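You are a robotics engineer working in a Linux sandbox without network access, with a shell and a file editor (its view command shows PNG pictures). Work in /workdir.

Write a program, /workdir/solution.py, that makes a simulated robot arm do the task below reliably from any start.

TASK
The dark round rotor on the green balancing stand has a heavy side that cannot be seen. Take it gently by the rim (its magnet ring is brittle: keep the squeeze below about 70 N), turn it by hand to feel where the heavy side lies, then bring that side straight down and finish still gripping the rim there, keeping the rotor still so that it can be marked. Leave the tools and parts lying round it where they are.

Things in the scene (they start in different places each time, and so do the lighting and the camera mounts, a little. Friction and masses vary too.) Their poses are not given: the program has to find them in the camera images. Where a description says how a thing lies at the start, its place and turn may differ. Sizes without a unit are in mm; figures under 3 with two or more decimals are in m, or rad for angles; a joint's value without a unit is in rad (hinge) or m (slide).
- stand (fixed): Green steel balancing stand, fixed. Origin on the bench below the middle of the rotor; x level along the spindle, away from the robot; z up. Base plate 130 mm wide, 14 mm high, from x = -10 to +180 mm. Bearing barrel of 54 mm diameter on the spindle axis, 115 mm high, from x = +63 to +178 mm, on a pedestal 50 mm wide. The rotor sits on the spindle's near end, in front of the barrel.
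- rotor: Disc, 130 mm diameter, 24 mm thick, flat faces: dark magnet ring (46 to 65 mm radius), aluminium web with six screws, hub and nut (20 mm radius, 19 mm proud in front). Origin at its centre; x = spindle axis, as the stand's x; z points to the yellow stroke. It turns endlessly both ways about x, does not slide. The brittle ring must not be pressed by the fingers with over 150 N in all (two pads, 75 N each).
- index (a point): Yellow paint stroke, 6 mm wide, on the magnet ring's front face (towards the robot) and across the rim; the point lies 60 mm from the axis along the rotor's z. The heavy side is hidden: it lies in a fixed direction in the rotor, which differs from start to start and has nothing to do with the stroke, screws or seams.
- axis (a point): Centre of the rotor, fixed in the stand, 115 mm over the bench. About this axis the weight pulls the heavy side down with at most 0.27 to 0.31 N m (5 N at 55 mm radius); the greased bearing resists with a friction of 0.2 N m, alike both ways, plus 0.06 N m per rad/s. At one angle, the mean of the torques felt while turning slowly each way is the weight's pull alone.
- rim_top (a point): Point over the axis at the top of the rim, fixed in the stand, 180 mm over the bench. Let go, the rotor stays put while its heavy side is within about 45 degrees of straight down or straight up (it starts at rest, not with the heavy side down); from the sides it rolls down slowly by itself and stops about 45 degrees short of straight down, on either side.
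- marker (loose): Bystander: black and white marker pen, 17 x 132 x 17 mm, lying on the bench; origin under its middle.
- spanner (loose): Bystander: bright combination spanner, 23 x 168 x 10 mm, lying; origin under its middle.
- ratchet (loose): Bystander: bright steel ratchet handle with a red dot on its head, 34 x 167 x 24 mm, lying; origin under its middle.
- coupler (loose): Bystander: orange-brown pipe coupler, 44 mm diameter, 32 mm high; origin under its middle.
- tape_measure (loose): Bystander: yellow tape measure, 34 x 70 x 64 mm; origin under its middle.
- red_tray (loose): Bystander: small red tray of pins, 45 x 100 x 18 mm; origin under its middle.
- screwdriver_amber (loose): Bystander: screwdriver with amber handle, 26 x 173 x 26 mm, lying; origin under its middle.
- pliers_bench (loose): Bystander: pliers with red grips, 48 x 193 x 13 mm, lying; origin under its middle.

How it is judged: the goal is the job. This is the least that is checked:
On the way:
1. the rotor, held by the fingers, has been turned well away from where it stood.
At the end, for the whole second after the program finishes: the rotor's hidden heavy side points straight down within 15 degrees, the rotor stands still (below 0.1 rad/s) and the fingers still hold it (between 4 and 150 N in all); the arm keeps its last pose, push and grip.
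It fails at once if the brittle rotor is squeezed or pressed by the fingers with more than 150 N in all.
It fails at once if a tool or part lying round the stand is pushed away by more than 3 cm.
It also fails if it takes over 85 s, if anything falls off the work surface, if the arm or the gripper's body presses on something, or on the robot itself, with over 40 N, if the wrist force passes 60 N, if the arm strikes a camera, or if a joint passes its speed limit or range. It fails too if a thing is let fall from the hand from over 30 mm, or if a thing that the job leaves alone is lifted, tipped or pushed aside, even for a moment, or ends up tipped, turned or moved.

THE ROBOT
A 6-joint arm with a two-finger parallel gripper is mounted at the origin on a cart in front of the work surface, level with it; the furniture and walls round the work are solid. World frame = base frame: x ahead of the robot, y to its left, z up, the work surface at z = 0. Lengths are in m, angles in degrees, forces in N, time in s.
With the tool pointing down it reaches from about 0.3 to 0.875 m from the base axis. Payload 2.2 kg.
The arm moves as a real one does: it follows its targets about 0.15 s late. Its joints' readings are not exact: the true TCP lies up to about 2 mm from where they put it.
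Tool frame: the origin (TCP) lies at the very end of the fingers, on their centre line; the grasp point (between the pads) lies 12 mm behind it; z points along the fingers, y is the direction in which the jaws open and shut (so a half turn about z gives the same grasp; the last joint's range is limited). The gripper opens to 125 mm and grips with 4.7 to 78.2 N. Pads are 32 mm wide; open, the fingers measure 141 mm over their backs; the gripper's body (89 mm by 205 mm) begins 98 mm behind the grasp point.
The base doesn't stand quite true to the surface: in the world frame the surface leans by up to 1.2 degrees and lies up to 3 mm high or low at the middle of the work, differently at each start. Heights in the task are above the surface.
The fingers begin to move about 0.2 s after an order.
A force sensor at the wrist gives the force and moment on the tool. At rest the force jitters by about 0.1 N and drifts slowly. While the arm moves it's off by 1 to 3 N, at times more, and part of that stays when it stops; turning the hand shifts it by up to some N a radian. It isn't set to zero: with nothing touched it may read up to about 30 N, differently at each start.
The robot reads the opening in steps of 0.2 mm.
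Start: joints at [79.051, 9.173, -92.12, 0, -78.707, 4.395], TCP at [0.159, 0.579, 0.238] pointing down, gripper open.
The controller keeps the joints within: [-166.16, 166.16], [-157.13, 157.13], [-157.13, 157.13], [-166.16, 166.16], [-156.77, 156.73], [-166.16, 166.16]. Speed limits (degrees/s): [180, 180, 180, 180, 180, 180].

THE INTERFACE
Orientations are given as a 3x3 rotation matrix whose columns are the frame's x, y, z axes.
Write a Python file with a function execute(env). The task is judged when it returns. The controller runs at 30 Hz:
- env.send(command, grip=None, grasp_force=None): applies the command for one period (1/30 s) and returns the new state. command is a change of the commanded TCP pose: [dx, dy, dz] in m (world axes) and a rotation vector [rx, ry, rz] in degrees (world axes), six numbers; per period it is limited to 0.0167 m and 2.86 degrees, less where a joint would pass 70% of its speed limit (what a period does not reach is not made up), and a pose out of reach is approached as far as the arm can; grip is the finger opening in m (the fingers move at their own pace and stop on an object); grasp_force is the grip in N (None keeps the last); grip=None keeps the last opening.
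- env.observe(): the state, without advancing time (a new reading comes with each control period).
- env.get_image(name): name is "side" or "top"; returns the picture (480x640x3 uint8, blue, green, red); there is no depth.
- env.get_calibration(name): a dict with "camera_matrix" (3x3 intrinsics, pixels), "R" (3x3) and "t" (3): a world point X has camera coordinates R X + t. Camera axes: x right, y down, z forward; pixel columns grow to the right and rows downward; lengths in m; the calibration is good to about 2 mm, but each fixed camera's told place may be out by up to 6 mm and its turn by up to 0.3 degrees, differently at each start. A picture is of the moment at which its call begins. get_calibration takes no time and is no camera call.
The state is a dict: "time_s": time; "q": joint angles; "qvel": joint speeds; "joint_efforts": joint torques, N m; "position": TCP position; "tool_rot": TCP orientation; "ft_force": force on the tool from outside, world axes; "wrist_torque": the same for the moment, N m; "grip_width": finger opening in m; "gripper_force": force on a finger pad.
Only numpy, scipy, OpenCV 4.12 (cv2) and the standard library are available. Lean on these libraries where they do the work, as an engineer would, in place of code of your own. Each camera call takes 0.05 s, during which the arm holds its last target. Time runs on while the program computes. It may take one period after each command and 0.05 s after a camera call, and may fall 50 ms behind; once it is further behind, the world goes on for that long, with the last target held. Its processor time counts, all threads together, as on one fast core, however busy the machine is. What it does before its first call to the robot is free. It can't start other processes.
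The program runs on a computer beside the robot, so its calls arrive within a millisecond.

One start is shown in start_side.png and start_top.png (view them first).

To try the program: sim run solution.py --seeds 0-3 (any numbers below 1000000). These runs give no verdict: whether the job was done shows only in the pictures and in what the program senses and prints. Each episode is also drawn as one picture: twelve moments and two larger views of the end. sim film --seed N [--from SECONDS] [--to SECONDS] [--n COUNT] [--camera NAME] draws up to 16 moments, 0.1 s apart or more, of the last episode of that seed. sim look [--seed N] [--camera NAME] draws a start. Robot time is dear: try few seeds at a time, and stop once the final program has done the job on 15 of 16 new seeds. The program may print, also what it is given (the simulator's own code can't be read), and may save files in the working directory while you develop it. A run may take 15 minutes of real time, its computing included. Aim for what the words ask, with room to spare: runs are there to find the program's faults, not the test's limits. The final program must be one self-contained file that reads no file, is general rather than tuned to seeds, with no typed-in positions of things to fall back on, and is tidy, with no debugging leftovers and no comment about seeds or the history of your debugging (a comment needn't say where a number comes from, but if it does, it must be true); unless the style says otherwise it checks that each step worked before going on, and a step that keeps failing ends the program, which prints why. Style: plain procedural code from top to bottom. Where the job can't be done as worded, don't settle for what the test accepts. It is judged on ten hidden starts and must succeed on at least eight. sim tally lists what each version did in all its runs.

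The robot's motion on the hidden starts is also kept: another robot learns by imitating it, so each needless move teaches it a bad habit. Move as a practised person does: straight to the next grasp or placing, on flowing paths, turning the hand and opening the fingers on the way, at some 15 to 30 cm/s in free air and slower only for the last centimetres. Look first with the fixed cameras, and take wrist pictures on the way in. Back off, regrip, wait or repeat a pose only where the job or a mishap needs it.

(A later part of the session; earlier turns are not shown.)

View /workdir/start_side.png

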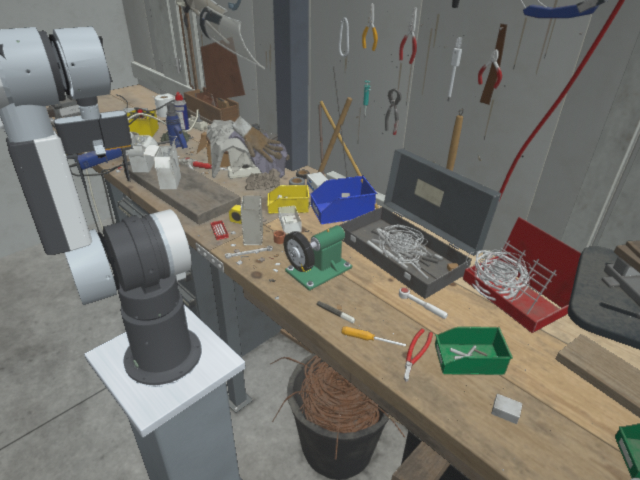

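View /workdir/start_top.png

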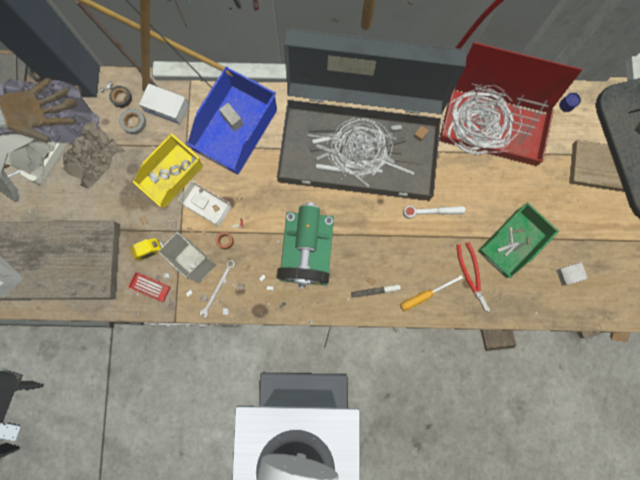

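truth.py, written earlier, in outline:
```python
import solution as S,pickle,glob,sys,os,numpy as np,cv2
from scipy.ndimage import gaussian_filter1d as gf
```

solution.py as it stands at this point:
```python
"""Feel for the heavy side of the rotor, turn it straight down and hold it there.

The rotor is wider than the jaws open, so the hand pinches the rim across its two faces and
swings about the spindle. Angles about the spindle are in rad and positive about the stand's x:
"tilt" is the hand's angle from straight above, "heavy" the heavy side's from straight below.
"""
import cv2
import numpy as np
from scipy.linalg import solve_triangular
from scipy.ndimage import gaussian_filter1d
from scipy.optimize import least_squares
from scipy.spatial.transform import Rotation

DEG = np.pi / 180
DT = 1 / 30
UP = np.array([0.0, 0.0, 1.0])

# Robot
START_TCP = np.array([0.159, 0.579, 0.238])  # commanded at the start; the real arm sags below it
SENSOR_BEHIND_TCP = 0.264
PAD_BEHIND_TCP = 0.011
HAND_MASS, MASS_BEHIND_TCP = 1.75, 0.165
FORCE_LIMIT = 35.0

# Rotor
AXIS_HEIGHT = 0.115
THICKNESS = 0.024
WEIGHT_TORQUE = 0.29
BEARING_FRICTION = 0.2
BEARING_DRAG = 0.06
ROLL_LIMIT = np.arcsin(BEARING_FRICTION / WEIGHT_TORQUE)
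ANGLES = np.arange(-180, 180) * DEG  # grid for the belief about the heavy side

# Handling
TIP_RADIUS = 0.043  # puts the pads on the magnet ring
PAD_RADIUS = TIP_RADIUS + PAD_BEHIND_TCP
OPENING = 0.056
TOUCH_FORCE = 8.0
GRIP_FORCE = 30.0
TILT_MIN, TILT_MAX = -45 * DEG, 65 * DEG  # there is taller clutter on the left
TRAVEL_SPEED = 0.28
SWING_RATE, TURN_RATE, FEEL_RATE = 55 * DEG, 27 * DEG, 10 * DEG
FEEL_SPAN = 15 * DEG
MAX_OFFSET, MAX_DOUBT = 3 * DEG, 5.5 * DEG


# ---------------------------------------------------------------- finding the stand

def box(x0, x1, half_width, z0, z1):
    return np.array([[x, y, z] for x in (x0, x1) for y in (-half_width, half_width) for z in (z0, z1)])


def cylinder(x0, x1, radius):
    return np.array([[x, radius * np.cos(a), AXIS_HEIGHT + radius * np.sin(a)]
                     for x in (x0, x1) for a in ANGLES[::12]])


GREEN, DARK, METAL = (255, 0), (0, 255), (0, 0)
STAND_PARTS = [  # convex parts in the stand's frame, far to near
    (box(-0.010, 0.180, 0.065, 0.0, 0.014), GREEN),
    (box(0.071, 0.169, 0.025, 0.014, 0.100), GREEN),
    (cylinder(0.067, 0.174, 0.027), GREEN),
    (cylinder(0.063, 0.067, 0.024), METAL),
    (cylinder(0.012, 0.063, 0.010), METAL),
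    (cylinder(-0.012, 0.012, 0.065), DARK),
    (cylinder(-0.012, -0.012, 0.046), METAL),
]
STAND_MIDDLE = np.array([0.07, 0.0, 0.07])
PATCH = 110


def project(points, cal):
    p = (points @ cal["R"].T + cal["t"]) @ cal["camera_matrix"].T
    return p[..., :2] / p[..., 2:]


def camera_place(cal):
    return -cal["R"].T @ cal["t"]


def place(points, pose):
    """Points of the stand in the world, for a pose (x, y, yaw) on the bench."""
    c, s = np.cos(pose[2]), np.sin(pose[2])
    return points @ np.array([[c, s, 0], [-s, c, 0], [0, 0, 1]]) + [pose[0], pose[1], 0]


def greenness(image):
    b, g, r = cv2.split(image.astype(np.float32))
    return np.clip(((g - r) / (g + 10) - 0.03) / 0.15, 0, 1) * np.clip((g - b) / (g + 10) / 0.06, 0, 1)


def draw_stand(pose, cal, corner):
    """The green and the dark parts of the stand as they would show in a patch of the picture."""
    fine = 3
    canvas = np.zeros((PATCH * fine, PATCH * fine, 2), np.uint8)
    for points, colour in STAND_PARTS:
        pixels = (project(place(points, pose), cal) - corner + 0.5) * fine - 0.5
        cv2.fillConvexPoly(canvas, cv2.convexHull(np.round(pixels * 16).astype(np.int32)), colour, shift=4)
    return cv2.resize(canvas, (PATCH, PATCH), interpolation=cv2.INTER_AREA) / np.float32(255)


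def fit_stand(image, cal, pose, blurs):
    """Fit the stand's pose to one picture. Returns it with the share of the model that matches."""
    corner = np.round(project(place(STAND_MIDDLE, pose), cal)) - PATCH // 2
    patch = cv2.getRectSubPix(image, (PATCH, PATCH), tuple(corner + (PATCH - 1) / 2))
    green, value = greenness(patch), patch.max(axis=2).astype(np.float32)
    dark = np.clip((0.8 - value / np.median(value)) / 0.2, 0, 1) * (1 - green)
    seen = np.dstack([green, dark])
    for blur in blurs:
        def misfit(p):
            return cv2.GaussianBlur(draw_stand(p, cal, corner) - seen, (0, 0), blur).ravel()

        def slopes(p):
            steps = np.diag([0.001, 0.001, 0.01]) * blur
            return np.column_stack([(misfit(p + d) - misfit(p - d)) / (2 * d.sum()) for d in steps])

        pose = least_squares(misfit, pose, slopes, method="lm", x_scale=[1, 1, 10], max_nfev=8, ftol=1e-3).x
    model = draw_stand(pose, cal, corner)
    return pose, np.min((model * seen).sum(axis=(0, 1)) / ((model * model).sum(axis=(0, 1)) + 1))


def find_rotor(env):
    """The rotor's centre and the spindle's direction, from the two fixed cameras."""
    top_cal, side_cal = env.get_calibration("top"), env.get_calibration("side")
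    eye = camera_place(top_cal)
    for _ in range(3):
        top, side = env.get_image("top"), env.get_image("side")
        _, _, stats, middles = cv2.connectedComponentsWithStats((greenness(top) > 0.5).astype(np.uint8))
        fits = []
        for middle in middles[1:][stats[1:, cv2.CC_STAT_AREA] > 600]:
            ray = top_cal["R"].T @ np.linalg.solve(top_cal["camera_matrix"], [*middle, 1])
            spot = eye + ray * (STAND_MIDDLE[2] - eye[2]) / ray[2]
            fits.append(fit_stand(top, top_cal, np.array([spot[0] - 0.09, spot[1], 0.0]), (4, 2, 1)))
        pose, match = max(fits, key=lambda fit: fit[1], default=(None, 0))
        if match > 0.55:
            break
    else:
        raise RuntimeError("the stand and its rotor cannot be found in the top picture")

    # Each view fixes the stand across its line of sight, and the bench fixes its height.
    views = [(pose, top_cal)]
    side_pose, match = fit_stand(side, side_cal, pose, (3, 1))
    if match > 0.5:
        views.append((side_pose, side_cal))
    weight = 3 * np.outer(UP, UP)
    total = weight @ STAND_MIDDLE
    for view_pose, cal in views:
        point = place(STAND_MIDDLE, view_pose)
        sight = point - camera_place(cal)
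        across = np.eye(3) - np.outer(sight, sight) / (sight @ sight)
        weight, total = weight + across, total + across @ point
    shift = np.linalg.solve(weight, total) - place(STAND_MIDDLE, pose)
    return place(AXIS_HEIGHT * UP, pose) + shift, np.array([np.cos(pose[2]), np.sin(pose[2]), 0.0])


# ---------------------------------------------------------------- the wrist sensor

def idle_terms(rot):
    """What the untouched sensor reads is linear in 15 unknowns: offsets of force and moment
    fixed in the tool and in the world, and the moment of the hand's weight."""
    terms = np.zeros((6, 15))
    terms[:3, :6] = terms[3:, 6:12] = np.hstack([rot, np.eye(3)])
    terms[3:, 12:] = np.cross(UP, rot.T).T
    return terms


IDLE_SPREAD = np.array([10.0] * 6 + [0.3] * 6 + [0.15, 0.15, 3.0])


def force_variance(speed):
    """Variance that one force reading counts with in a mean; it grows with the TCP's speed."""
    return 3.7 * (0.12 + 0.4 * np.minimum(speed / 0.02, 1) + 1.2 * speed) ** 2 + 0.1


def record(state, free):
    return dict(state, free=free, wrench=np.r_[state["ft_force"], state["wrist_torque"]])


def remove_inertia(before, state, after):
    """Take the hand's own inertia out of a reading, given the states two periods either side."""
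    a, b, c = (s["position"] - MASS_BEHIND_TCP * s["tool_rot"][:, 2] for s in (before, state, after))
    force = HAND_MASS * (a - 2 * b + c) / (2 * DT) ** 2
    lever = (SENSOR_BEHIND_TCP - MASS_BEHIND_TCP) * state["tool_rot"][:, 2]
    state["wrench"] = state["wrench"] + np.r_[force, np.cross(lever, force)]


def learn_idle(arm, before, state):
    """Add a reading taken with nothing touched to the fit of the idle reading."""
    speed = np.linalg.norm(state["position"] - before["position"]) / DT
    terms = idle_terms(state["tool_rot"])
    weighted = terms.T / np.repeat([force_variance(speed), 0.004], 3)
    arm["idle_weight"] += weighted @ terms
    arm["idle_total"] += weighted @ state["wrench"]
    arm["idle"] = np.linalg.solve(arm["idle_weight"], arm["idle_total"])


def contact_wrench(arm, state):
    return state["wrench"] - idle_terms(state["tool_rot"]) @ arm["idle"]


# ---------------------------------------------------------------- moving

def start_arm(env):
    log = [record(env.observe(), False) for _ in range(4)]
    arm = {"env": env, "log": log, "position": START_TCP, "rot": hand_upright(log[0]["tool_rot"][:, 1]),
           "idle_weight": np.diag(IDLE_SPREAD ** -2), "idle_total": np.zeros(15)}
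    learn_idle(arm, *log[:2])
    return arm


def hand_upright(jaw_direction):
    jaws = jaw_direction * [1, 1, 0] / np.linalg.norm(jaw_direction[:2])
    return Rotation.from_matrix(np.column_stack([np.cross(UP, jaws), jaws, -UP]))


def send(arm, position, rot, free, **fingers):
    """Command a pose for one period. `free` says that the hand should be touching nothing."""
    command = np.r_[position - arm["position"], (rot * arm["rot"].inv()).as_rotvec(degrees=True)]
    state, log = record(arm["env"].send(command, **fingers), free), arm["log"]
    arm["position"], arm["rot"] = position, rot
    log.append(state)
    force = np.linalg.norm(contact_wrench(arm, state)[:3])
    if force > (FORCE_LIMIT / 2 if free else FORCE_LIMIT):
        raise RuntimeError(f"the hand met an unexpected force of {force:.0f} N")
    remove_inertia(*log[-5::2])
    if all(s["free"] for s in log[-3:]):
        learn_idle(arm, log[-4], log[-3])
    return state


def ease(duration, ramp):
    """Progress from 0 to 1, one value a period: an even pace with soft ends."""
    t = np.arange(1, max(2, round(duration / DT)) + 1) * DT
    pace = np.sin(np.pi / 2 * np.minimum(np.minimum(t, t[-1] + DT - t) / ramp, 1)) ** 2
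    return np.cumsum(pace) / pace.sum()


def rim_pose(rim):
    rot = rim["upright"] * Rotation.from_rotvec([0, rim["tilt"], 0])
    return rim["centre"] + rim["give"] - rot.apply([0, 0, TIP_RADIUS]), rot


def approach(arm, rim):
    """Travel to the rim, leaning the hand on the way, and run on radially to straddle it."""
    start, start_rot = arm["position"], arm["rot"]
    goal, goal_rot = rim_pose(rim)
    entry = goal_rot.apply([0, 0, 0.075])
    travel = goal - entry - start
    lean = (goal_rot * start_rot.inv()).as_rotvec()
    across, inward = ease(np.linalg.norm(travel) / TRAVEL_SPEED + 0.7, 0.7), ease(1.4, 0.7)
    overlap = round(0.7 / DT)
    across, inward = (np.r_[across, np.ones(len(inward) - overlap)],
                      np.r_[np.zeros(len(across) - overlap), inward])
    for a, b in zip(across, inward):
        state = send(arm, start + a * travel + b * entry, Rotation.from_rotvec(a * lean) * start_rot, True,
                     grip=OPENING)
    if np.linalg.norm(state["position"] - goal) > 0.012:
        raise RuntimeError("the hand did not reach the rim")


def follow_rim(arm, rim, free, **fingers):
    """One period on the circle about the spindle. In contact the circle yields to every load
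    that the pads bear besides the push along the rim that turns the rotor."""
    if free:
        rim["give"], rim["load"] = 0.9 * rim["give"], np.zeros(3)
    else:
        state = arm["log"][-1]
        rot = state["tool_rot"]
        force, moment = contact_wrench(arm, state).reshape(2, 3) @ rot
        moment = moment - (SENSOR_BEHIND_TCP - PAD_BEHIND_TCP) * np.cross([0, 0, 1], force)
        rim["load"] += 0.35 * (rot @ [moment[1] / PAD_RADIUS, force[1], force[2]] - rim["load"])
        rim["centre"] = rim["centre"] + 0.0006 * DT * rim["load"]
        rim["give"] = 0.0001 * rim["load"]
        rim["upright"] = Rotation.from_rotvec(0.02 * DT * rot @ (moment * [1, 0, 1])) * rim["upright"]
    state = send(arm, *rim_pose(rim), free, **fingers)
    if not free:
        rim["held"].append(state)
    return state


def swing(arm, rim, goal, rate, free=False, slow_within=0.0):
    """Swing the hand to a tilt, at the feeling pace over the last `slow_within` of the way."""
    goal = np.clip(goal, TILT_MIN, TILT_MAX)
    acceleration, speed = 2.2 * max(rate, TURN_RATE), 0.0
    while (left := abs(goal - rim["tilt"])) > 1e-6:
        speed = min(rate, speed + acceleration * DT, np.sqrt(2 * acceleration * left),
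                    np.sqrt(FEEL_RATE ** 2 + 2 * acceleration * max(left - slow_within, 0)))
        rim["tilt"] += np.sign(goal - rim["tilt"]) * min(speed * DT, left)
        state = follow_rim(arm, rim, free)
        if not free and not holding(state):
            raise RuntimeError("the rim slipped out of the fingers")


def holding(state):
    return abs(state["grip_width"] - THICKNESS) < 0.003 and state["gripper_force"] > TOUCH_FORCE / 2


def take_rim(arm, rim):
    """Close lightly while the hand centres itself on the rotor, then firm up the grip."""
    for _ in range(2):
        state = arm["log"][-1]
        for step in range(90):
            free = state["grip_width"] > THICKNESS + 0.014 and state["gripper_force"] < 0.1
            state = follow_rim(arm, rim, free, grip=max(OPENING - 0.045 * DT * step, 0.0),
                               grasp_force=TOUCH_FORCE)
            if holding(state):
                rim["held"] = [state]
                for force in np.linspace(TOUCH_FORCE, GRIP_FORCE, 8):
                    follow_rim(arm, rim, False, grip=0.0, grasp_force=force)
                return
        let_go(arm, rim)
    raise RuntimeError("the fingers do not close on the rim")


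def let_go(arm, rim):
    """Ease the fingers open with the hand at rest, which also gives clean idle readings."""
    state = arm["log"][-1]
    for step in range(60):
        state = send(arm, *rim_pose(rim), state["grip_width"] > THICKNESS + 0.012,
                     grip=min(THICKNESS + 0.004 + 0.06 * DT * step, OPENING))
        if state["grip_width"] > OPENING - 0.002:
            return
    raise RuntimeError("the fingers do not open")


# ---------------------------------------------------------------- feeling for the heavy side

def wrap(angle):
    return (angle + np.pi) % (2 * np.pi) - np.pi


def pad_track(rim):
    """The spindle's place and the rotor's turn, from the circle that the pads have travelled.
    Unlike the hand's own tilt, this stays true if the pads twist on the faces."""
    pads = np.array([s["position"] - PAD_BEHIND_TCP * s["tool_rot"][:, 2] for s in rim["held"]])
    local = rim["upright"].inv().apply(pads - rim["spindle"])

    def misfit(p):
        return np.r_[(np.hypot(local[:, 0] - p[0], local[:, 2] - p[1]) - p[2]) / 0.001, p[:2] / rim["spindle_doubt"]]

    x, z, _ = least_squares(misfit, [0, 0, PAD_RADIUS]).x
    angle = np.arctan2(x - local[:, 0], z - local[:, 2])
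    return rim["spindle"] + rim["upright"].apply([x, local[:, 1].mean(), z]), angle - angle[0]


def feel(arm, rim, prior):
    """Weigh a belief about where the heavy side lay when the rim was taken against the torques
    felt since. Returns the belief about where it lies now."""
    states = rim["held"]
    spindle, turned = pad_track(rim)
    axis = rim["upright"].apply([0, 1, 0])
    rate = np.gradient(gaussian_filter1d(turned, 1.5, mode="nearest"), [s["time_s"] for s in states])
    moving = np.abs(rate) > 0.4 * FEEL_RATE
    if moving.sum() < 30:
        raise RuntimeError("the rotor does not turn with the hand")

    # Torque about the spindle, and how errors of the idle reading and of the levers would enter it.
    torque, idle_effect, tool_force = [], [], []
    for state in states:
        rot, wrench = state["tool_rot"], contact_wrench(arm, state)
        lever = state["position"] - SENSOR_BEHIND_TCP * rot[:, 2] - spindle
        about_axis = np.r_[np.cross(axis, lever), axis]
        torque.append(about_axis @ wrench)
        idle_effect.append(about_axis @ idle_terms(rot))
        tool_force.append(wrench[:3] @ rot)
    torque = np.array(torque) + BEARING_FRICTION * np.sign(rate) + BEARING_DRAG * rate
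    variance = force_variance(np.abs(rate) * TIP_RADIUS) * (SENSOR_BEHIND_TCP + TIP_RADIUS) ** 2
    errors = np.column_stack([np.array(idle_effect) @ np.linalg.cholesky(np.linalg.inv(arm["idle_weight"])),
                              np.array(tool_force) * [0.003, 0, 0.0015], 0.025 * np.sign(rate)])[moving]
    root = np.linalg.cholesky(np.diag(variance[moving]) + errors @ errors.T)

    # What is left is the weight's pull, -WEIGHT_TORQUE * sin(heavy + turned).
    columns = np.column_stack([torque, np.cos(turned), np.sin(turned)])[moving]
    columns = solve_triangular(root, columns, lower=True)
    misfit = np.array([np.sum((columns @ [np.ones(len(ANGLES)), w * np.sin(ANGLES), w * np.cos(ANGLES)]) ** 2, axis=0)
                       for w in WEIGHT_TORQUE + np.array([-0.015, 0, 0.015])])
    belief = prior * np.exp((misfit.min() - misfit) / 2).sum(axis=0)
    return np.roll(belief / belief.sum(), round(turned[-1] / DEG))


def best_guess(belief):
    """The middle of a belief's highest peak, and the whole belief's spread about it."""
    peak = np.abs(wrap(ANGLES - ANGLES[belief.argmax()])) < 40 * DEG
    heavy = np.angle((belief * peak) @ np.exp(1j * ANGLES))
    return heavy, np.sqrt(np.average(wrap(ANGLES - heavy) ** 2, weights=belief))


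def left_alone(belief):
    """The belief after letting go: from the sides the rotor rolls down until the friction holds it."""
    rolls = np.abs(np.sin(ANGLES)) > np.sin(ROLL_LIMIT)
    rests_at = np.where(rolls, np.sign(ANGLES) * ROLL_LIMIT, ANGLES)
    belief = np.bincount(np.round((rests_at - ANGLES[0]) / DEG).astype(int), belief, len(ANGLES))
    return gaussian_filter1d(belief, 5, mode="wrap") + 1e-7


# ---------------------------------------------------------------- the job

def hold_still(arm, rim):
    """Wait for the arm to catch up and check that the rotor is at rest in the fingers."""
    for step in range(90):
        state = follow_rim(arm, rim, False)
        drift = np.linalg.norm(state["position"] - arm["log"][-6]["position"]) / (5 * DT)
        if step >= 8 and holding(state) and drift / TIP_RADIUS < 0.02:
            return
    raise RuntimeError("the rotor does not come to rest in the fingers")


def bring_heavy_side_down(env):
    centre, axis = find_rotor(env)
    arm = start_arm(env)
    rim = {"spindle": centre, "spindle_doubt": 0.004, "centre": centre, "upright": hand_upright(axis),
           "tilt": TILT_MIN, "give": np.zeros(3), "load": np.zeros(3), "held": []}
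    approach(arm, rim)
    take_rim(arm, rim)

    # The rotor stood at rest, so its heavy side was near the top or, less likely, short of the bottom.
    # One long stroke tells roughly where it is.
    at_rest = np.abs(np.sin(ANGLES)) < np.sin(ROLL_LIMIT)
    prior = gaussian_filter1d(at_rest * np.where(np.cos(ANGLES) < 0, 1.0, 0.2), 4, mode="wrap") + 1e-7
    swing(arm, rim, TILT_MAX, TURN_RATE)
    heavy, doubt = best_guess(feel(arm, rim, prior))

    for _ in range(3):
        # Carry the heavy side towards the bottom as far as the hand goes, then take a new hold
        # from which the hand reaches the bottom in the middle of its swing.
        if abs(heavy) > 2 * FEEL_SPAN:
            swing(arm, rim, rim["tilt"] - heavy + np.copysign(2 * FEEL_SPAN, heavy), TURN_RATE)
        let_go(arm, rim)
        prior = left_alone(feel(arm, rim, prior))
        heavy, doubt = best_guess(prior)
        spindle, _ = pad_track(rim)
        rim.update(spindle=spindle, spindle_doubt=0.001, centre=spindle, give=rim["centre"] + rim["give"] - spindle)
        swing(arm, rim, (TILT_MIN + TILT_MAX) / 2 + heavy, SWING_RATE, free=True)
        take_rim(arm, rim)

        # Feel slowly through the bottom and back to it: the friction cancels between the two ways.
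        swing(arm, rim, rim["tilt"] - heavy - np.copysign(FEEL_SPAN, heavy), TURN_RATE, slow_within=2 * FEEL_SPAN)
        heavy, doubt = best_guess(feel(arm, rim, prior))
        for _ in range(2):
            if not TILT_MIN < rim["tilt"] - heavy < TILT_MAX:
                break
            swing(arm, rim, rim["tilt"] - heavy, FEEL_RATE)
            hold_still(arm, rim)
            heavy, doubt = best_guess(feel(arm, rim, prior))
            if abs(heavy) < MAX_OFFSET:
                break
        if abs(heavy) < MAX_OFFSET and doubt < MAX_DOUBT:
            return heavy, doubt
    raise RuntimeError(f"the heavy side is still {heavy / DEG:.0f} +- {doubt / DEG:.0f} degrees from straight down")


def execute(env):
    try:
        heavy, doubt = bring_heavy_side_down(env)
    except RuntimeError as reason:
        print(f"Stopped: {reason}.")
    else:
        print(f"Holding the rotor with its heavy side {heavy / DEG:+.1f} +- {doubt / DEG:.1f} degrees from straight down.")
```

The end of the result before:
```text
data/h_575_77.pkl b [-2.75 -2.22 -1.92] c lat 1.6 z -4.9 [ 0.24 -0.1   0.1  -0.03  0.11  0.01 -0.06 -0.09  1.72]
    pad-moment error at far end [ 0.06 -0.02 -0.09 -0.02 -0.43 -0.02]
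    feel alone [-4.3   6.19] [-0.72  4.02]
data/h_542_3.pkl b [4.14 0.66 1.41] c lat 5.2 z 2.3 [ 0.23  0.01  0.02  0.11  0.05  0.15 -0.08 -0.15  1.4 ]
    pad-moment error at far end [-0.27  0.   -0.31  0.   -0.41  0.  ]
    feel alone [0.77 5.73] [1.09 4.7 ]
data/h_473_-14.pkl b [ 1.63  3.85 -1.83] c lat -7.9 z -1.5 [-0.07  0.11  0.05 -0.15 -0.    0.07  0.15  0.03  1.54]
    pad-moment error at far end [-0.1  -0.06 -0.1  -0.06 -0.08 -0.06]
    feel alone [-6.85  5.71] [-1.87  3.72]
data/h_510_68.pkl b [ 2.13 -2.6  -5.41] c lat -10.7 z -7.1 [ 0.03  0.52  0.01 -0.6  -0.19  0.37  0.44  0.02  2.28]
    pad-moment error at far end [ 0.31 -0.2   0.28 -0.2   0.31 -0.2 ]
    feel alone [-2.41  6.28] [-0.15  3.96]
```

```bash
cd /workdir; python3 - <<'E'
s=open('solution.py').read()
i=s.index("    # The rotor stood at rest, so");j=s.index("        let_go(arm, rim)\n        prior = left_alone")
s=s[:i]+'''    # The rotor stood at rest, so its heavy side was near the top or, less likely, short of the bottom.
    at_rest = np.abs(np.sin(ANGLES)) < np.sin(ROLL_LIMIT)
    prior = gaussian_filter1d(at_rest * np.where(np.cos(ANGLES) < 0, 1.0, 0.3), 4, mode="wrap") + SURPRISE
    swing(arm, rim, TILT_MAX, TURN_RATE)

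    for _ in range(5):
        # The last stroke tells roughly where the heavy side is, once letting go has shown the sensor's
        # idle reading at its far end. Take a new hold that has the bottom in the middle of the hand's swing.
'''+s[j:]
s=s.replace('mode="wrap") + 1e-7','mode="wrap") + SURPRISE')
s=s.replace("  # grid for the belief about the heavy side\n","  # grid for the belief about the heavy side\nSURPRISE = 1e-5  # belief kept in every direction, so that the feel can overrule a wrong expectation\n")
open('solution.py','w').write(s)
E
cat > stage_tail.py <<'E'

import pickle
_execute,_feel=execute,feel
def feel(arm,rim,prior):
    b=_feel(arm,rim,prior);print('  t %.1f tilt %.0f'%(arm['log'][-1]['time_s'],rim['tilt']/DEG),np.round(np.degrees(best_guess(b)),1));return b
def execute(env):
    H=dict(pics={})
    def pic(k): H['pics'][k]={n:env.get_image(n) for n in('top','side')}
    H['cal']={n:env.get_calibration(n) for n in('top','side')};pic('start')
    centre,axis=H['found']=find_rotor(env);arm=start_arm(env);r0=arm['rot']
    a,b=(TILT_MIN,TILT_MAX) if centre[0]>.5 else (TILT_MAX,TILT_MIN)
    rim={"spindle": centre, "spindle_doubt": 0.004, "centre": centre, "upright": hand_upright(axis),"tilt": 0., "give": np.zeros(3), "load": np.zeros(3), "held": []}
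    approach(arm,rim);swing(arm,rim,a,SWING_RATE,free=True);take_rim(arm,rim);swing(arm,rim,b,40*DEG);let_go(arm,rim);swing(arm,rim,0,SWING_RATE,free=True)
    for p,r,T in((arm['position']+[0,0,.09],arm['rot'],.8),(START_TCP,r0,2.8),(START_TCP,r0,1.)):
        p0,ra=arm['position'],arm['rot']
        for u in ease(T,.5): send(arm,p0+u*(p-p0),Rotation.from_rotvec(u*(r*ra.inv()).as_rotvec())*ra,False)
    pic('A');print('staged at',env.observe()['time_s'])
    _execute(env);print(env.observe()['time_s']);pic('end')
    pickle.dump(H,open('/workdir/data/s_%d_%d.pkl'%tuple(np.round(centre[:2]*1000)),'wb'))
E
cat solution.py stage_tail.py > stage.py; sim run stage.py --seeds 6-7; python3 - <<'E'
from truth import *
for f,down in(('data/s_473_-14.pkl',134.3),('data/s_542_3.pkl',49)):
    H=pickle.load(open(f,'rb'))
    for k in('A','end'): o=stroke(H,k)['side'];print(f,k,round(wr(o[0]-down),1),o[1])
E
```

```text
seed 6: ran (36.7 s, 0.17 s of it while the program computed)
  peaks (forces smoothed over 0.04 s; joint_speed as a share of its limit): {'wrist_N': 15.63, 'joint_speed': 0.33}
  printed:
    staged at 16.775
      t 27.1 tilt 65 [89.  10.4]
      t 33.3 tilt -5 [-16.    4.5]
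      t 35.3 tilt 11 [-0.4  4.1]
    Holding the rotor with its heavy side -0.4 +- 4.1 degrees from straight down.
    35.3
seed 7: ran (45.92 s, 0.15 s of it while the program computed)
  peaks (forces smoothed over 0.04 s; joint_speed as a share of its limit): {'wrist_N': 12.93, 'joint_speed': 0.4}
  printed:
    staged at 16.6917
      t 26.8 tilt 65 [145.8   6.9]
      t 34.4 tilt -45 [40.9  5.6]
      t 35.1 tilt -45 [40.6  5.5]
      t 42.8 tilt -5 [-13.6   4.9]
      t 44.5 tilt 9 [1.9 3.8]
    Holding the rotor with its heavy side +1.9 +- 3.8 degrees from straight down.
    44.5167
seed 6 drawn, picture: /workdir/pics/film_22_6.png
seed 7 drawn, picture: /workdir/pics/film_22_7.png
2 run
data/s_473_-14.pkl A 44.2 82.39973
data/s_473_-14.pkl end 4.1 37.417267
data/s_542_3.pkl A -34.2 513.1569
data/s_542_3.pkl end -0.4 463.6269
```

```bash
cd /workdir; sed -n '120,420p' solution.py; sim film --seed 5 --from 0.5 --to 5 --n 8 --camera side
```

```text
    return pose, np.min((model * seen).sum(axis=(0, 1)) / ((model * model).sum(axis=(0, 1)) + 1))


def find_rotor(env):
    """The rotor's centre and the spindle's direction, from the two fixed cameras."""
    top_cal, side_cal = env.get_calibration("top"), env.get_calibration("side")
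    eye = camera_place(top_cal)
    for _ in range(3):
        top, side = env.get_image("top"), env.get_image("side")
        _, _, stats, middles = cv2.connectedComponentsWithStats((greenness(top) > 0.5).astype(np.uint8))
        fits = []
        for middle in middles[1:][stats[1:, cv2.CC_STAT_AREA] > 600]:
            ray = top_cal["R"].T @ np.linalg.solve(top_cal["camera_matrix"], [*middle, 1])
            spot = eye + ray * (STAND_MIDDLE[2] - eye[2]) / ray[2]
            fits.append(fit_stand(top, top_cal, np.array([spot[0] - 0.09, spot[1], 0.0]), (4, 2, 1)))
        pose, match = max(fits, key=lambda fit: fit[1], default=(None, 0))
        if match > 0.55:
            break
    else:
        raise RuntimeError("the stand and its rotor cannot be found in the top picture")

    # Each view fixes the stand across its line of sight, and the bench fixes its height.
    views = [(pose, top_cal)]
    side_pose, match = fit_stand(side, side_cal, pose, (3, 1))
    if match > 0.5:
        views.append((side_pose, side_cal))
    weight = 3 * np.outer(UP, UP)
    total = weight @ STAND_MIDDLE
    for view_pose, cal in views:
        point = place(STAND_MIDDLE, view_pose)
        sight = point - camera_place(cal)
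        across = np.eye(3) - np.outer(sight, sight) / (sight @ sight)
        weight, total = weight + across, total + across @ point
    shift = np.linalg.solve(weight, total) - place(STAND_MIDDLE, pose)
    return place(AXIS_HEIGHT * UP, pose) + shift, np.array([np.cos(pose[2]), np.sin(pose[2]), 0.0])


# ---------------------------------------------------------------- the wrist sensor

def idle_terms(rot):
    """What the untouched sensor reads is linear in 15 unknowns: offsets of force and moment
    fixed in the tool and in the world, and the moment of the hand's weight."""
    terms = np.zeros((6, 15))
    terms[:3, :6] = terms[3:, 6:12] = np.hstack([rot, np.eye(3)])
    terms[3:, 12:] = np.cross(UP, rot.T).T
    return terms


IDLE_SPREAD = np.array([10.0] * 6 + [0.3] * 6 + [0.15, 0.15, 3.0])


def force_variance(speed):
    """Variance that one force reading counts with in a mean; it grows with the TCP's speed."""
    return 3.7 * (0.12 + 0.4 * np.minimum(speed / 0.02, 1) + 1.2 * speed) ** 2 + 0.1


def record(state, free):
    return dict(state, free=free, wrench=np.r_[state["ft_force"], state["wrist_torque"]])


def remove_inertia(before, state, after):
    """Take the hand's own inertia out of a reading, given the states two periods either side."""
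    a, b, c = (s["position"] - MASS_BEHIND_TCP * s["tool_rot"][:, 2] for s in (before, state, after))
    force = HAND_MASS * (a - 2 * b + c) / (2 * DT) ** 2
    lever = (SENSOR_BEHIND_TCP - MASS_BEHIND_TCP) * state["tool_rot"][:, 2]
    state["wrench"] = state["wrench"] + np.r_[force, np.cross(lever, force)]


def learn_idle(arm, before, state):
    """Add a reading taken with nothing touched to the fit of the idle reading."""
    speed = np.linalg.norm(state["position"] - before["position"]) / DT
    terms = idle_terms(state["tool_rot"])
    weighted = terms.T / np.repeat([force_variance(speed), 0.004], 3)
    arm["idle_weight"] += weighted @ terms
    arm["idle_total"] += weighted @ state["wrench"]
    arm["idle"] = np.linalg.solve(arm["idle_weight"], arm["idle_total"])


def contact_wrench(arm, state):
    return state["wrench"] - idle_terms(state["tool_rot"]) @ arm["idle"]


# ---------------------------------------------------------------- moving

def start_arm(env):
    log = [record(env.observe(), False) for _ in range(4)]
    arm = {"env": env, "log": log, "position": START_TCP, "rot": hand_upright(log[0]["tool_rot"][:, 1]),
           "idle_weight": np.diag(IDLE_SPREAD ** -2), "idle_total": np.zeros(15)}
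    learn_idle(arm, *log[:2])
    return arm


def hand_upright(jaw_direction):
    jaws = jaw_direction * [1, 1, 0] / np.linalg.norm(jaw_direction[:2])
    return Rotation.from_matrix(np.column_stack([np.cross(UP, jaws), jaws, -UP]))


def send(arm, position, rot, free, **fingers):
    """Command a pose for one period. `free` says that the hand should be touching nothing."""
    command = np.r_[position - arm["position"], (rot * arm["rot"].inv()).as_rotvec(degrees=True)]
    state, log = record(arm["env"].send(command, **fingers), free), arm["log"]
    arm["position"], arm["rot"] = position, rot
    log.append(state)
    force = np.linalg.norm(contact_wrench(arm, state)[:3])
    if force > (FORCE_LIMIT / 2 if free else FORCE_LIMIT):
        raise RuntimeError(f"the hand met an unexpected force of {force:.0f} N")
    remove_inertia(*log[-5::2])
    if all(s["free"] for s in log[-3:]):
        learn_idle(arm, log[-4], log[-3])
    return state


def ease(duration, ramp):
    """Progress from 0 to 1, one value a period: an even pace with soft ends."""
    t = np.arange(1, max(2, round(duration / DT)) + 1) * DT
    pace = np.sin(np.pi / 2 * np.minimum(np.minimum(t, t[-1] + DT - t) / ramp, 1)) ** 2
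    return np.cumsum(pace) / pace.sum()


def rim_pose(rim):
    rot = rim["upright"] * Rotation.from_rotvec([0, rim["tilt"], 0])
    return rim["centre"] + rim["give"] - rot.apply([0, 0, TIP_RADIUS]), rot


def approach(arm, rim):
    """Travel to the rim, leaning the hand on the way, and run on radially to straddle it."""
    start, start_rot = arm["position"], arm["rot"]
    goal, goal_rot = rim_pose(rim)
    entry = goal_rot.apply([0, 0, 0.075])
    travel = goal - entry - start
    lean = (goal_rot * start_rot.inv()).as_rotvec()
    across, inward = ease(np.linalg.norm(travel) / TRAVEL_SPEED + 0.7, 0.7), ease(1.4, 0.7)
    overlap = round(0.7 / DT)
    across, inward = (np.r_[across, np.ones(len(inward) - overlap)],
                      np.r_[np.zeros(len(across) - overlap), inward])
    for a, b in zip(across, inward):
        state = send(arm, start + a * travel + b * entry, Rotation.from_rotvec(a * lean) * start_rot, True,
                     grip=OPENING)
    if np.linalg.norm(state["position"] - goal) > 0.012:
        raise RuntimeError("the hand did not reach the rim")


def follow_rim(arm, rim, free, **fingers):
    """One period on the circle about the spindle. In contact the circle yields to every load
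    that the pads bear besides the push along the rim that turns the rotor."""
    if free:
        rim["give"], rim["load"] = 0.9 * rim["give"], np.zeros(3)
    else:
        state = arm["log"][-1]
        rot = state["tool_rot"]
        force, moment = contact_wrench(arm, state).reshape(2, 3) @ rot
        moment = moment - (SENSOR_BEHIND_TCP - PAD_BEHIND_TCP) * np.cross([0, 0, 1], force)
        rim["load"] += 0.35 * (rot @ [moment[1] / PAD_RADIUS, force[1], force[2]] - rim["load"])
        rim["centre"] = rim["centre"] + 0.0006 * DT * rim["load"]
        rim["give"] = 0.0001 * rim["load"]
        rim["upright"] = Rotation.from_rotvec(0.02 * DT * rot @ (moment * [1, 0, 1])) * rim["upright"]
    state = send(arm, *rim_pose(rim), free, **fingers)
    if not free:
        rim["held"].append(state)
    return state


def swing(arm, rim, goal, rate, free=False, slow_within=0.0):
    """Swing the hand to a tilt, at the feeling pace over the last `slow_within` of the way."""
    goal = np.clip(goal, TILT_MIN, TILT_MAX)
    acceleration, speed = 2.2 * max(rate, TURN_RATE), 0.0
    while (left := abs(goal - rim["tilt"])) > 1e-6:
        speed = min(rate, speed + acceleration * DT, np.sqrt(2 * acceleration * left),
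                    np.sqrt(FEEL_RATE ** 2 + 2 * acceleration * max(left - slow_within, 0)))
        rim["tilt"] += np.sign(goal - rim["tilt"]) * min(speed * DT, left)
        state = follow_rim(arm, rim, free)
        if not free and not holding(state):
            raise RuntimeError("the rim slipped out of the fingers")


def holding(state):
    return abs(state["grip_width"] - THICKNESS) < 0.003 and state["gripper_force"] > TOUCH_FORCE / 2


def take_rim(arm, rim):
    """Close lightly while the hand centres itself on the rotor, then firm up the grip."""
    for _ in range(2):
        state = arm["log"][-1]
        for step in range(90):
            free = state["grip_width"] > THICKNESS + 0.014 and state["gripper_force"] < 0.1
            state = follow_rim(arm, rim, free, grip=max(OPENING - 0.045 * DT * step, 0.0),
                               grasp_force=TOUCH_FORCE)
            if holding(state):
                rim["held"] = [state]
                for force in np.linspace(TOUCH_FORCE, GRIP_FORCE, 8):
                    follow_rim(arm, rim, False, grip=0.0, grasp_force=force)
                return
        let_go(arm, rim)
    raise RuntimeError("the fingers do not close on the rim")


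def let_go(arm, rim):
    """Ease the fingers open with the hand at rest, which also gives clean idle readings."""
    state = arm["log"][-1]
    for step in range(60):
        state = send(arm, *rim_pose(rim), state["grip_width"] > THICKNESS + 0.012,
                     grip=min(THICKNESS + 0.004 + 0.06 * DT * step, OPENING))
        if state["grip_width"] > OPENING - 0.002:
            return
    raise RuntimeError("the fingers do not open")


# ---------------------------------------------------------------- feeling for the heavy side

def wrap(angle):
    return (angle + np.pi) % (2 * np.pi) - np.pi


def pad_track(rim):
    """The spindle's place and the rotor's turn, from the circle that the pads have travelled.
    Unlike the hand's own tilt, this stays true if the pads twist on the faces."""
    pads = np.array([s["position"] - PAD_BEHIND_TCP * s["tool_rot"][:, 2] for s in rim["held"]])
    local = rim["upright"].inv().apply(pads - rim["spindle"])

    def misfit(p):
        return np.r_[(np.hypot(local[:, 0] - p[0], local[:, 2] - p[1]) - p[2]) / 0.001, p[:2] / rim["spindle_doubt"]]

    x, z, _ = least_squares(misfit, [0, 0, PAD_RADIUS]).x
    angle = np.arctan2(x - local[:, 0], z - local[:, 2])
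    return rim["spindle"] + rim["upright"].apply([x, local[:, 1].mean(), z]), angle - angle[0]


def feel(arm, rim, prior):
    """Weigh a belief about where the heavy side lay when the rim was taken against the torques
    felt since. Returns the belief about where it lies now."""
    states = rim["held"]
    spindle, turned = pad_track(rim)
    axis = rim["upright"].apply([0, 1, 0])
    rate = np.gradient(gaussian_filter1d(turned, 1.5, mode="nearest"), [s["time_s"] for s in states])
    moving = np.abs(rate) > 0.4 * FEEL_RATE
    if moving.sum() < 30:
        raise RuntimeError("the rotor does not turn with the hand")

    # Torque about the spindle, and how errors of the idle reading and of the levers would enter it.
    torque, idle_effect, tool_force = [], [], []
    for state in states:
        rot, wrench = state["tool_rot"], contact_wrench(arm, state)
        lever = state["position"] - SENSOR_BEHIND_TCP * rot[:, 2] - spindle
        about_axis = np.r_[np.cross(axis, lever), axis]
        torque.append(about_axis @ wrench)
        idle_effect.append(about_axis @ idle_terms(rot))
        tool_force.append(wrench[:3] @ rot)
    torque = np.array(torque) + BEARING_FRICTION * np.sign(rate) + BEARING_DRAG * rate
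    variance = force_variance(np.abs(rate) * TIP_RADIUS) * (SENSOR_BEHIND_TCP + TIP_RADIUS) ** 2
    errors = np.column_stack([np.array(idle_effect) @ np.linalg.cholesky(np.linalg.inv(arm["idle_weight"])),
                              np.array(tool_force) * [0.003, 0, 0.0015], 0.025 * np.sign(rate)])[moving]
    root = np.linalg.cholesky(np.diag(variance[moving]) + errors @ errors.T)

    # What is left is the weight's pull, -WEIGHT_TORQUE * sin(heavy + turned).
    columns = np.column_stack([torque, np.cos(turned), np.sin(turned)])[moving]
    columns = solve_triangular(root, columns, lower=True)
    misfit = np.array([np.sum((columns @ [np.ones(len(ANGLES)), w * np.sin(ANGLES), w * np.cos(ANGLES)]) ** 2, axis=0)
                       for w in WEIGHT_TORQUE + np.array([-0.015, 0, 0.015])])
    belief = prior * np.exp((misfit.min() - misfit) / 2).sum(axis=0)
    return np.roll(belief / belief.sum(), round(turned[-1] / DEG))


def best_guess(belief):
    """The middle of a belief's highest peak, and the whole belief's spread about it."""
    peak = np.abs(wrap(ANGLES - ANGLES[belief.argmax()])) < 40 * DEG
    heavy = np.angle((belief * peak) @ np.exp(1j * ANGLES))
    return heavy, np.sqrt(np.average(wrap(ANGLES - heavy) ** 2, weights=belief))


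def left_alone(belief):
    """The belief after letting go: from the sides the rotor rolls down until the friction holds it."""
    rolls = np.abs(np.sin(ANGLES)) > np.sin(ROLL_LIMIT)
    rests_at = np.where(rolls, np.sign(ANGLES) * ROLL_LIMIT, ANGLES)
    belief = np.bincount(np.round((rests_at - ANGLES[0]) / DEG).astype(int), belief, len(ANGLES))
    return gaussian_filter1d(belief, 5, mode="wrap") + SURPRISE


# ---------------------------------------------------------------- the job

def hold_still(arm, rim):
    """Wait for the arm to catch up and check that the rotor is at rest in the fingers."""
    for step in range(90):
        state = follow_rim(arm, rim, False)
        drift = np.linalg.norm(state["position"] - arm["log"][-6]["position"]) / (5 * DT)
        if step >= 8 and holding(state) and drift / TIP_RADIUS < 0.02:
            return
    raise RuntimeError("the rotor does not come to rest in the fingers")


def bring_heavy_side_down(env):
    centre, axis = find_rotor(env)
    arm = start_arm(env)
    rim = {"spindle": centre, "spindle_doubt": 0.004, "centre": centre, "upright": hand_upright(axis),
           "tilt": TILT_MIN, "give": np.zeros(3), "load": np.zeros(3), "held": []}
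    approach(arm, rim)
    take_rim(arm, rim)

    # The rotor stood at rest, so its heavy side was near the top or, less likely, short of the bottom.
    at_rest = np.abs(np.sin(ANGLES)) < np.sin(ROLL_LIMIT)
    prior = gaussian_filter1d(at_rest * np.where(np.cos(ANGLES) < 0, 1.0, 0.3), 4, mode="wrap") + SURPRISE
    swing(arm, rim, TILT_MAX, TURN_RATE)
picture: /workdir/pics/part_0_5.png
```

View /workdir/pics/part_0_5.png

```bash
cd /workdir; python3 - <<'E'
import solution as S,pickle,glob,os,numpy as np
np.set_printoptions(precision=3,suppress=True)
for f in sorted(glob.glob('data/h_*'),key=os.path.getmtime):
    H=pickle.load(open(f,'rb'));L=H['log'];n=H['n_end'];g=lambda k:np.array([l[k] for l in L]);P=g('position');R=g('tool_rot')
    sp,_=S.pad_track(H['feel'][-1]['rim']);ax=H['found'][1]
    k=next(i for i in range(4,len(L)) if np.linalg.norm(P[i]-H['found'][0])<.075)
    e=next(i for i in range(5,len(L)) if L[i]['grip_width']<.06 and np.allclose(H['cmd'][i-4][0],H['cmd'][i-3][0],atol=1e-7))
    sp_=np.linalg.norm(P[n+2:n+30]-P[n-1:n+27],axis=1)/.1/.043
    # lowest point of the gripper body / fingers over the tall clutter
    pts=np.array([[x,y,z] for x in(-.0445,.0445) for y in np.linspace(-.1025,.1025,9) for z in np.linspace(-.11,-.2,5)]+[[x,y,z] for x in(-.016,.016) for y in(-.036,.036) for z in(0,-.05)])
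    W=P[:n,None]+np.einsum('nij,kj->nki',R[:n],pts);m=(W[...,0]>.45)&(W[...,0]<.6)&(W[...,1]>.21)&(W[...,1]<.36)
    print(f,'axial at entry %.1f mm'%((P[k]-H['found'][0])@ax*1000),'lag at end of approach %.1f'%(1000*np.linalg.norm(P[e]-H['cmd'][e-4][0])),'max rate after end %.3f'%sp_.max(),'grip',g('gripper_force')[:n+30].max().round(1),'min z over box',W[...,2][m].min().round(3) if m.any() else None)
E
```

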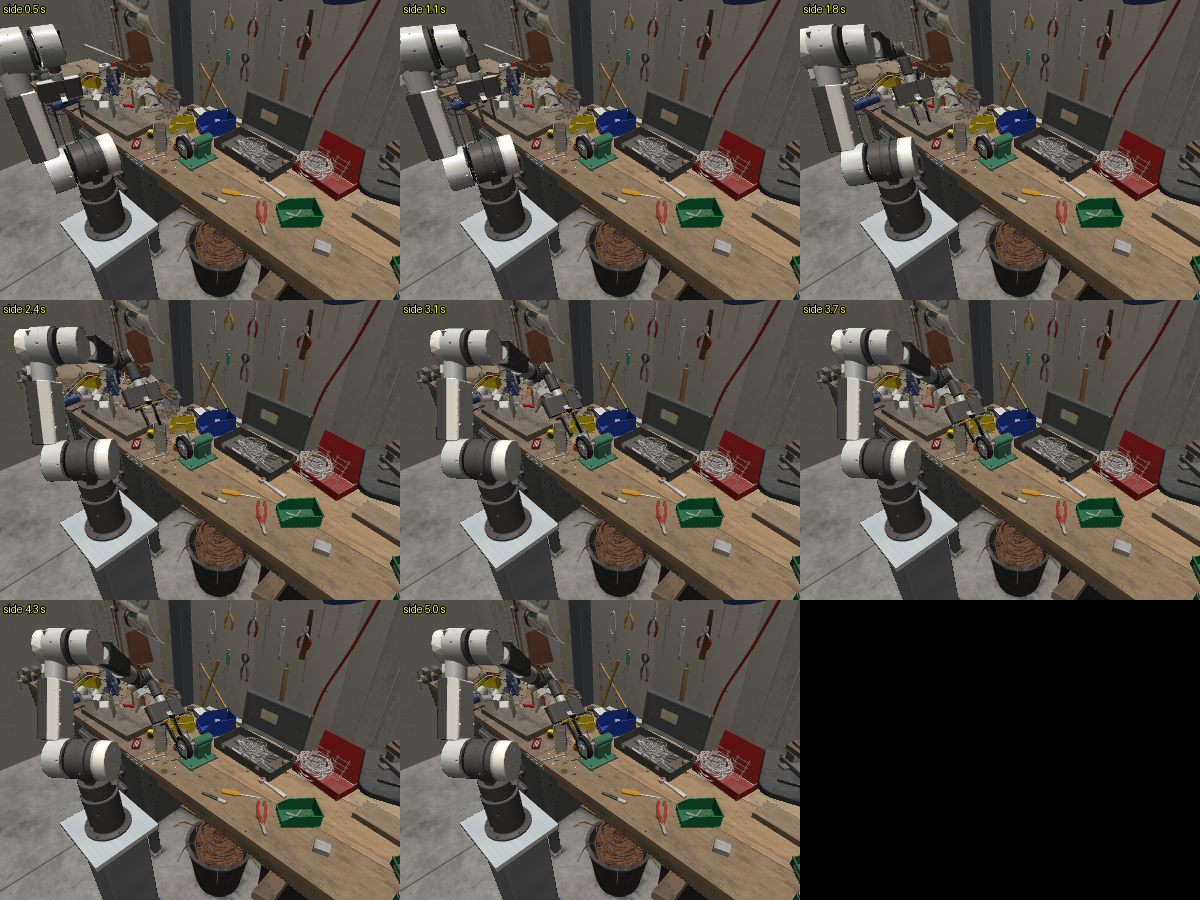

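```text
data/h_575_77.pkl axial at entry -0.4 mm lag at end of approach 1.6 max rate after end 0.013 grip 30.0 min z over box 0.19
data/h_542_3.pkl axial at entry -0.4 mm lag at end of approach 1.5 max rate after end 0.013 grip 30.0 min z over box 0.201
data/h_473_-14.pkl axial at entry -0.6 mm lag at end of approach 1.5 max rate after end 0.012 grip 30.0 min z over box 0.24
data/h_510_68.pkl axial at entry -0.9 mm lag at end of approach 1.5 max rate after end 0.012 grip 30.0 min z over box 0.191
```

```bash
cd /workdir; python3 - <<'E'
s=open('solution.py').read()
def rep(a,b):
    global s
    assert s.count(a)==1,a
    s=s.replace(a,b)
rep("FORCE_LIMIT = 35.0\n",'''FREE_FORCE_LIMIT, CONTACT_FORCE_LIMIT = 20.0, 35.0

# Errors of the wrist sensor, as standard deviations or variances
IDLE_SPREAD = np.array([10.0] * 6 + [0.3] * 6 + [0.15, 0.15, 3.0])  # of the unknowns in idle_terms
MOMENT_VARIANCE = 0.004
LEVER_DOUBT = np.array([0.003, 0.0, 0.0015])  # m, for a force along the tool's x, y and z
''')
rep("\n\nIDLE_SPREAD = np.array([10.0] * 6 + [0.3] * 6 + [0.15, 0.15, 3.0])\n","")
rep("FORCE_LIMIT / 2 if free else FORCE_LIMIT","FREE_FORCE_LIMIT if free else CONTACT_FORCE_LIMIT")
rep("force_variance(speed), 0.004]","force_variance(speed), MOMENT_VARIANCE]")
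rep("* [0.003, 0, 0.0015], 0.025 * np.sign(rate)]","* LEVER_DOUBT, FRICTION_DOUBT * np.sign(rate)]")
rep("BEARING_FRICTION = 0.2\n","BEARING_FRICTION, FRICTION_DOUBT = 0.2, 0.025\n")
rep("GRIP_FORCE = 30.0\n",'''GRIP_FORCE = 30.0  # a pad, so 60 N in all
CLOSING_SPEED, OPENING_SPEED = 0.045, 0.06
GIVE, YIELD_RATE, TWIST_RATE = 0.0001, 0.0006, 0.02  # compliance: m per N, m/s per N, rad/s per N m
''')
rep("0.0006 * DT * rim","YIELD_RATE * DT * rim");rep("0.0001 * rim","GIVE * rim");rep("(0.02 * DT * rot","(TWIST_RATE * DT * rot")
rep("OPENING - 0.045 * DT","OPENING - CLOSING_SPEED * DT");rep("0.004 + 0.06 * DT","0.004 + OPENING_SPEED * DT")
rep("errors of the idle reading and of the levers would enter it.","errors of the idle reading, levers and friction would enter it.")
rep('''    misfit = np.array([np.sum((columns @ [np.ones(len(ANGLES)), w * np.sin(ANGLES), w * np.cos(ANGLES)]) ** 2, axis=0)
                       for w in WEIGHT_TORQUE + np.array([-0.015, 0, 0.015])])
''','''    pull = columns[:, 1:] @ [np.sin(ANGLES), np.cos(ANGLES)]
    misfit = np.array([np.sum((columns[:, :1] + weight * pull) ** 2, axis=0)
                       for weight in WEIGHT_TORQUE + np.array([-0.015, 0, 0.015])])
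''')
rep('''    rim = {"spindle": centre,''','''    # "spindle" is where the axis is thought to be; "centre" plus "give" is what the hand is told to swing about.
    rim = {"spindle": centre,''')
rep('''        print(f"Holding the rotor with its heavy side {heavy / DEG:+.1f} +- {doubt / DEG:.1f} degrees from straight down.")''',
'''        print(f"Holding the heavy side {heavy / DEG:+.1f} +- {doubt / DEG:.1f} degrees from straight down.")''')
open('solution.py','w').write(s)
E
python3 - <<'E'
import sys;sys.path.insert(0,'/workdir')
import solution as S,pickle,numpy as np
H=pickle.load(open('/workdir/data/h_575_77.pkl','rb'));F=H['feel'][-1];print(np.abs(S.feel(F['arm'],F['rim'],F['prior'])-F['belief']).max())
E
cat > truth_tail.py <<'E'

import pickle
def execute(env):
    H=dict(pics={})
    def pic(k): H['pics'][k]={n:env.get_image(n) for n in('top','side')}
    H['cal']={n:env.get_calibration(n) for n in('top','side')};pic('start')
    centre,axis=H['found']=find_rotor(env);arm=start_arm(env)
    rim={"spindle": centre, "spindle_doubt": 0.004, "centre": centre, "upright": hand_upright(axis),"tilt": 50*DEG, "give": np.zeros(3), "load": np.zeros(3), "held": []}
    approach(arm,rim);take_rim(arm,rim);swing(arm,rim,-45*DEG,45*DEG);let_go(arm,rim)
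    p,r=rim_pose(rim)
    for u in ease(2.6,.5): send(arm,p-r.apply([0,0,.07*u]),r,False)
    pic('B');f='/workdir/data/t_%d_%d.pkl'%tuple(np.round(centre[:2]*1000));pickle.dump(H,open(f,'wb'));print(f)
E
cat solution.py truth_tail.py > truthrun.py
sim run solution.py --seeds 100-103 | tee run1.txt; sim run truthrun.py --seeds 100-103 > tr1.txt; grep -E "^seed.*: |pkl" tr1.txt
```

```text
3.885780586188048e-16
seed 100: ran (20.75 s, 0.05 s of it while the program computed)
  peaks (forces smoothed over 0.04 s; joint_speed as a share of its limit): {'wrist_N': 11.05, 'joint_speed': 0.38}
  printed:
    Holding the heavy side -1.0 +- 4.7 degrees from straight down.
seed 101: ran (21.87 s, 0.07 s of it while the program computed)
  peaks (forces smoothed over 0.04 s; joint_speed as a share of its limit): {'wrist_N': 13.06, 'joint_speed': 0.39}
  printed:
    Holding the heavy side +0.1 +- 3.9 degrees from straight down.
seed 102: ran (21.38 s, 0.08 s of it while the program computed)
  peaks (forces smoothed over 0.04 s; joint_speed as a share of its limit): {'wrist_N': 15.99, 'joint_speed': 0.38}
  printed:
    Holding the heavy side -1.3 +- 4.7 degrees from straight down.
seed 103: ran (21.31 s, 0.11 s of it while the program computed)
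  peaks (forces smoothed over 0.04 s; joint_speed as a share of its limit): {'wrist_N': 8.1, 'joint_speed': 0.46}
  printed:
    Holding the heavy side -0.2 +- 4.1 degrees from straight down.
seed 100 drawn, picture: /workdir/pics/film_26_100.png
seed 101 drawn, picture: /workdir/pics/film_26_101.png
seed 102 drawn, picture: /workdir/pics/film_26_102.png
seed 103 drawn, picture: /workdir/pics/film_26_103.png
4 run
seed 100: ran (12.88 s, 0.08 s of it while the program computed)
    /workdir/data/t_561_-7.pkl
seed 101: ran (13.3 s)
    /workdir/data/t_511_-156.pkl
seed 102: ran (13.37 s, 0.11 s of it while the program computed)
    /workdir/data/t_576_-104.pkl
seed 103: ran (13.16 s, 0.09 s of it while the program computed)
    /workdir/data/t_445_-101.pkl
seed 100 drawn, picture: /workdir/pics/film_30_100.png
seed 101 drawn, picture: /workdir/pics/film_30_101.png
seed 102 drawn, picture: /workdir/pics/film_30_102.png
seed 103 drawn, picture: /workdir/pics/film_30_103.png
```

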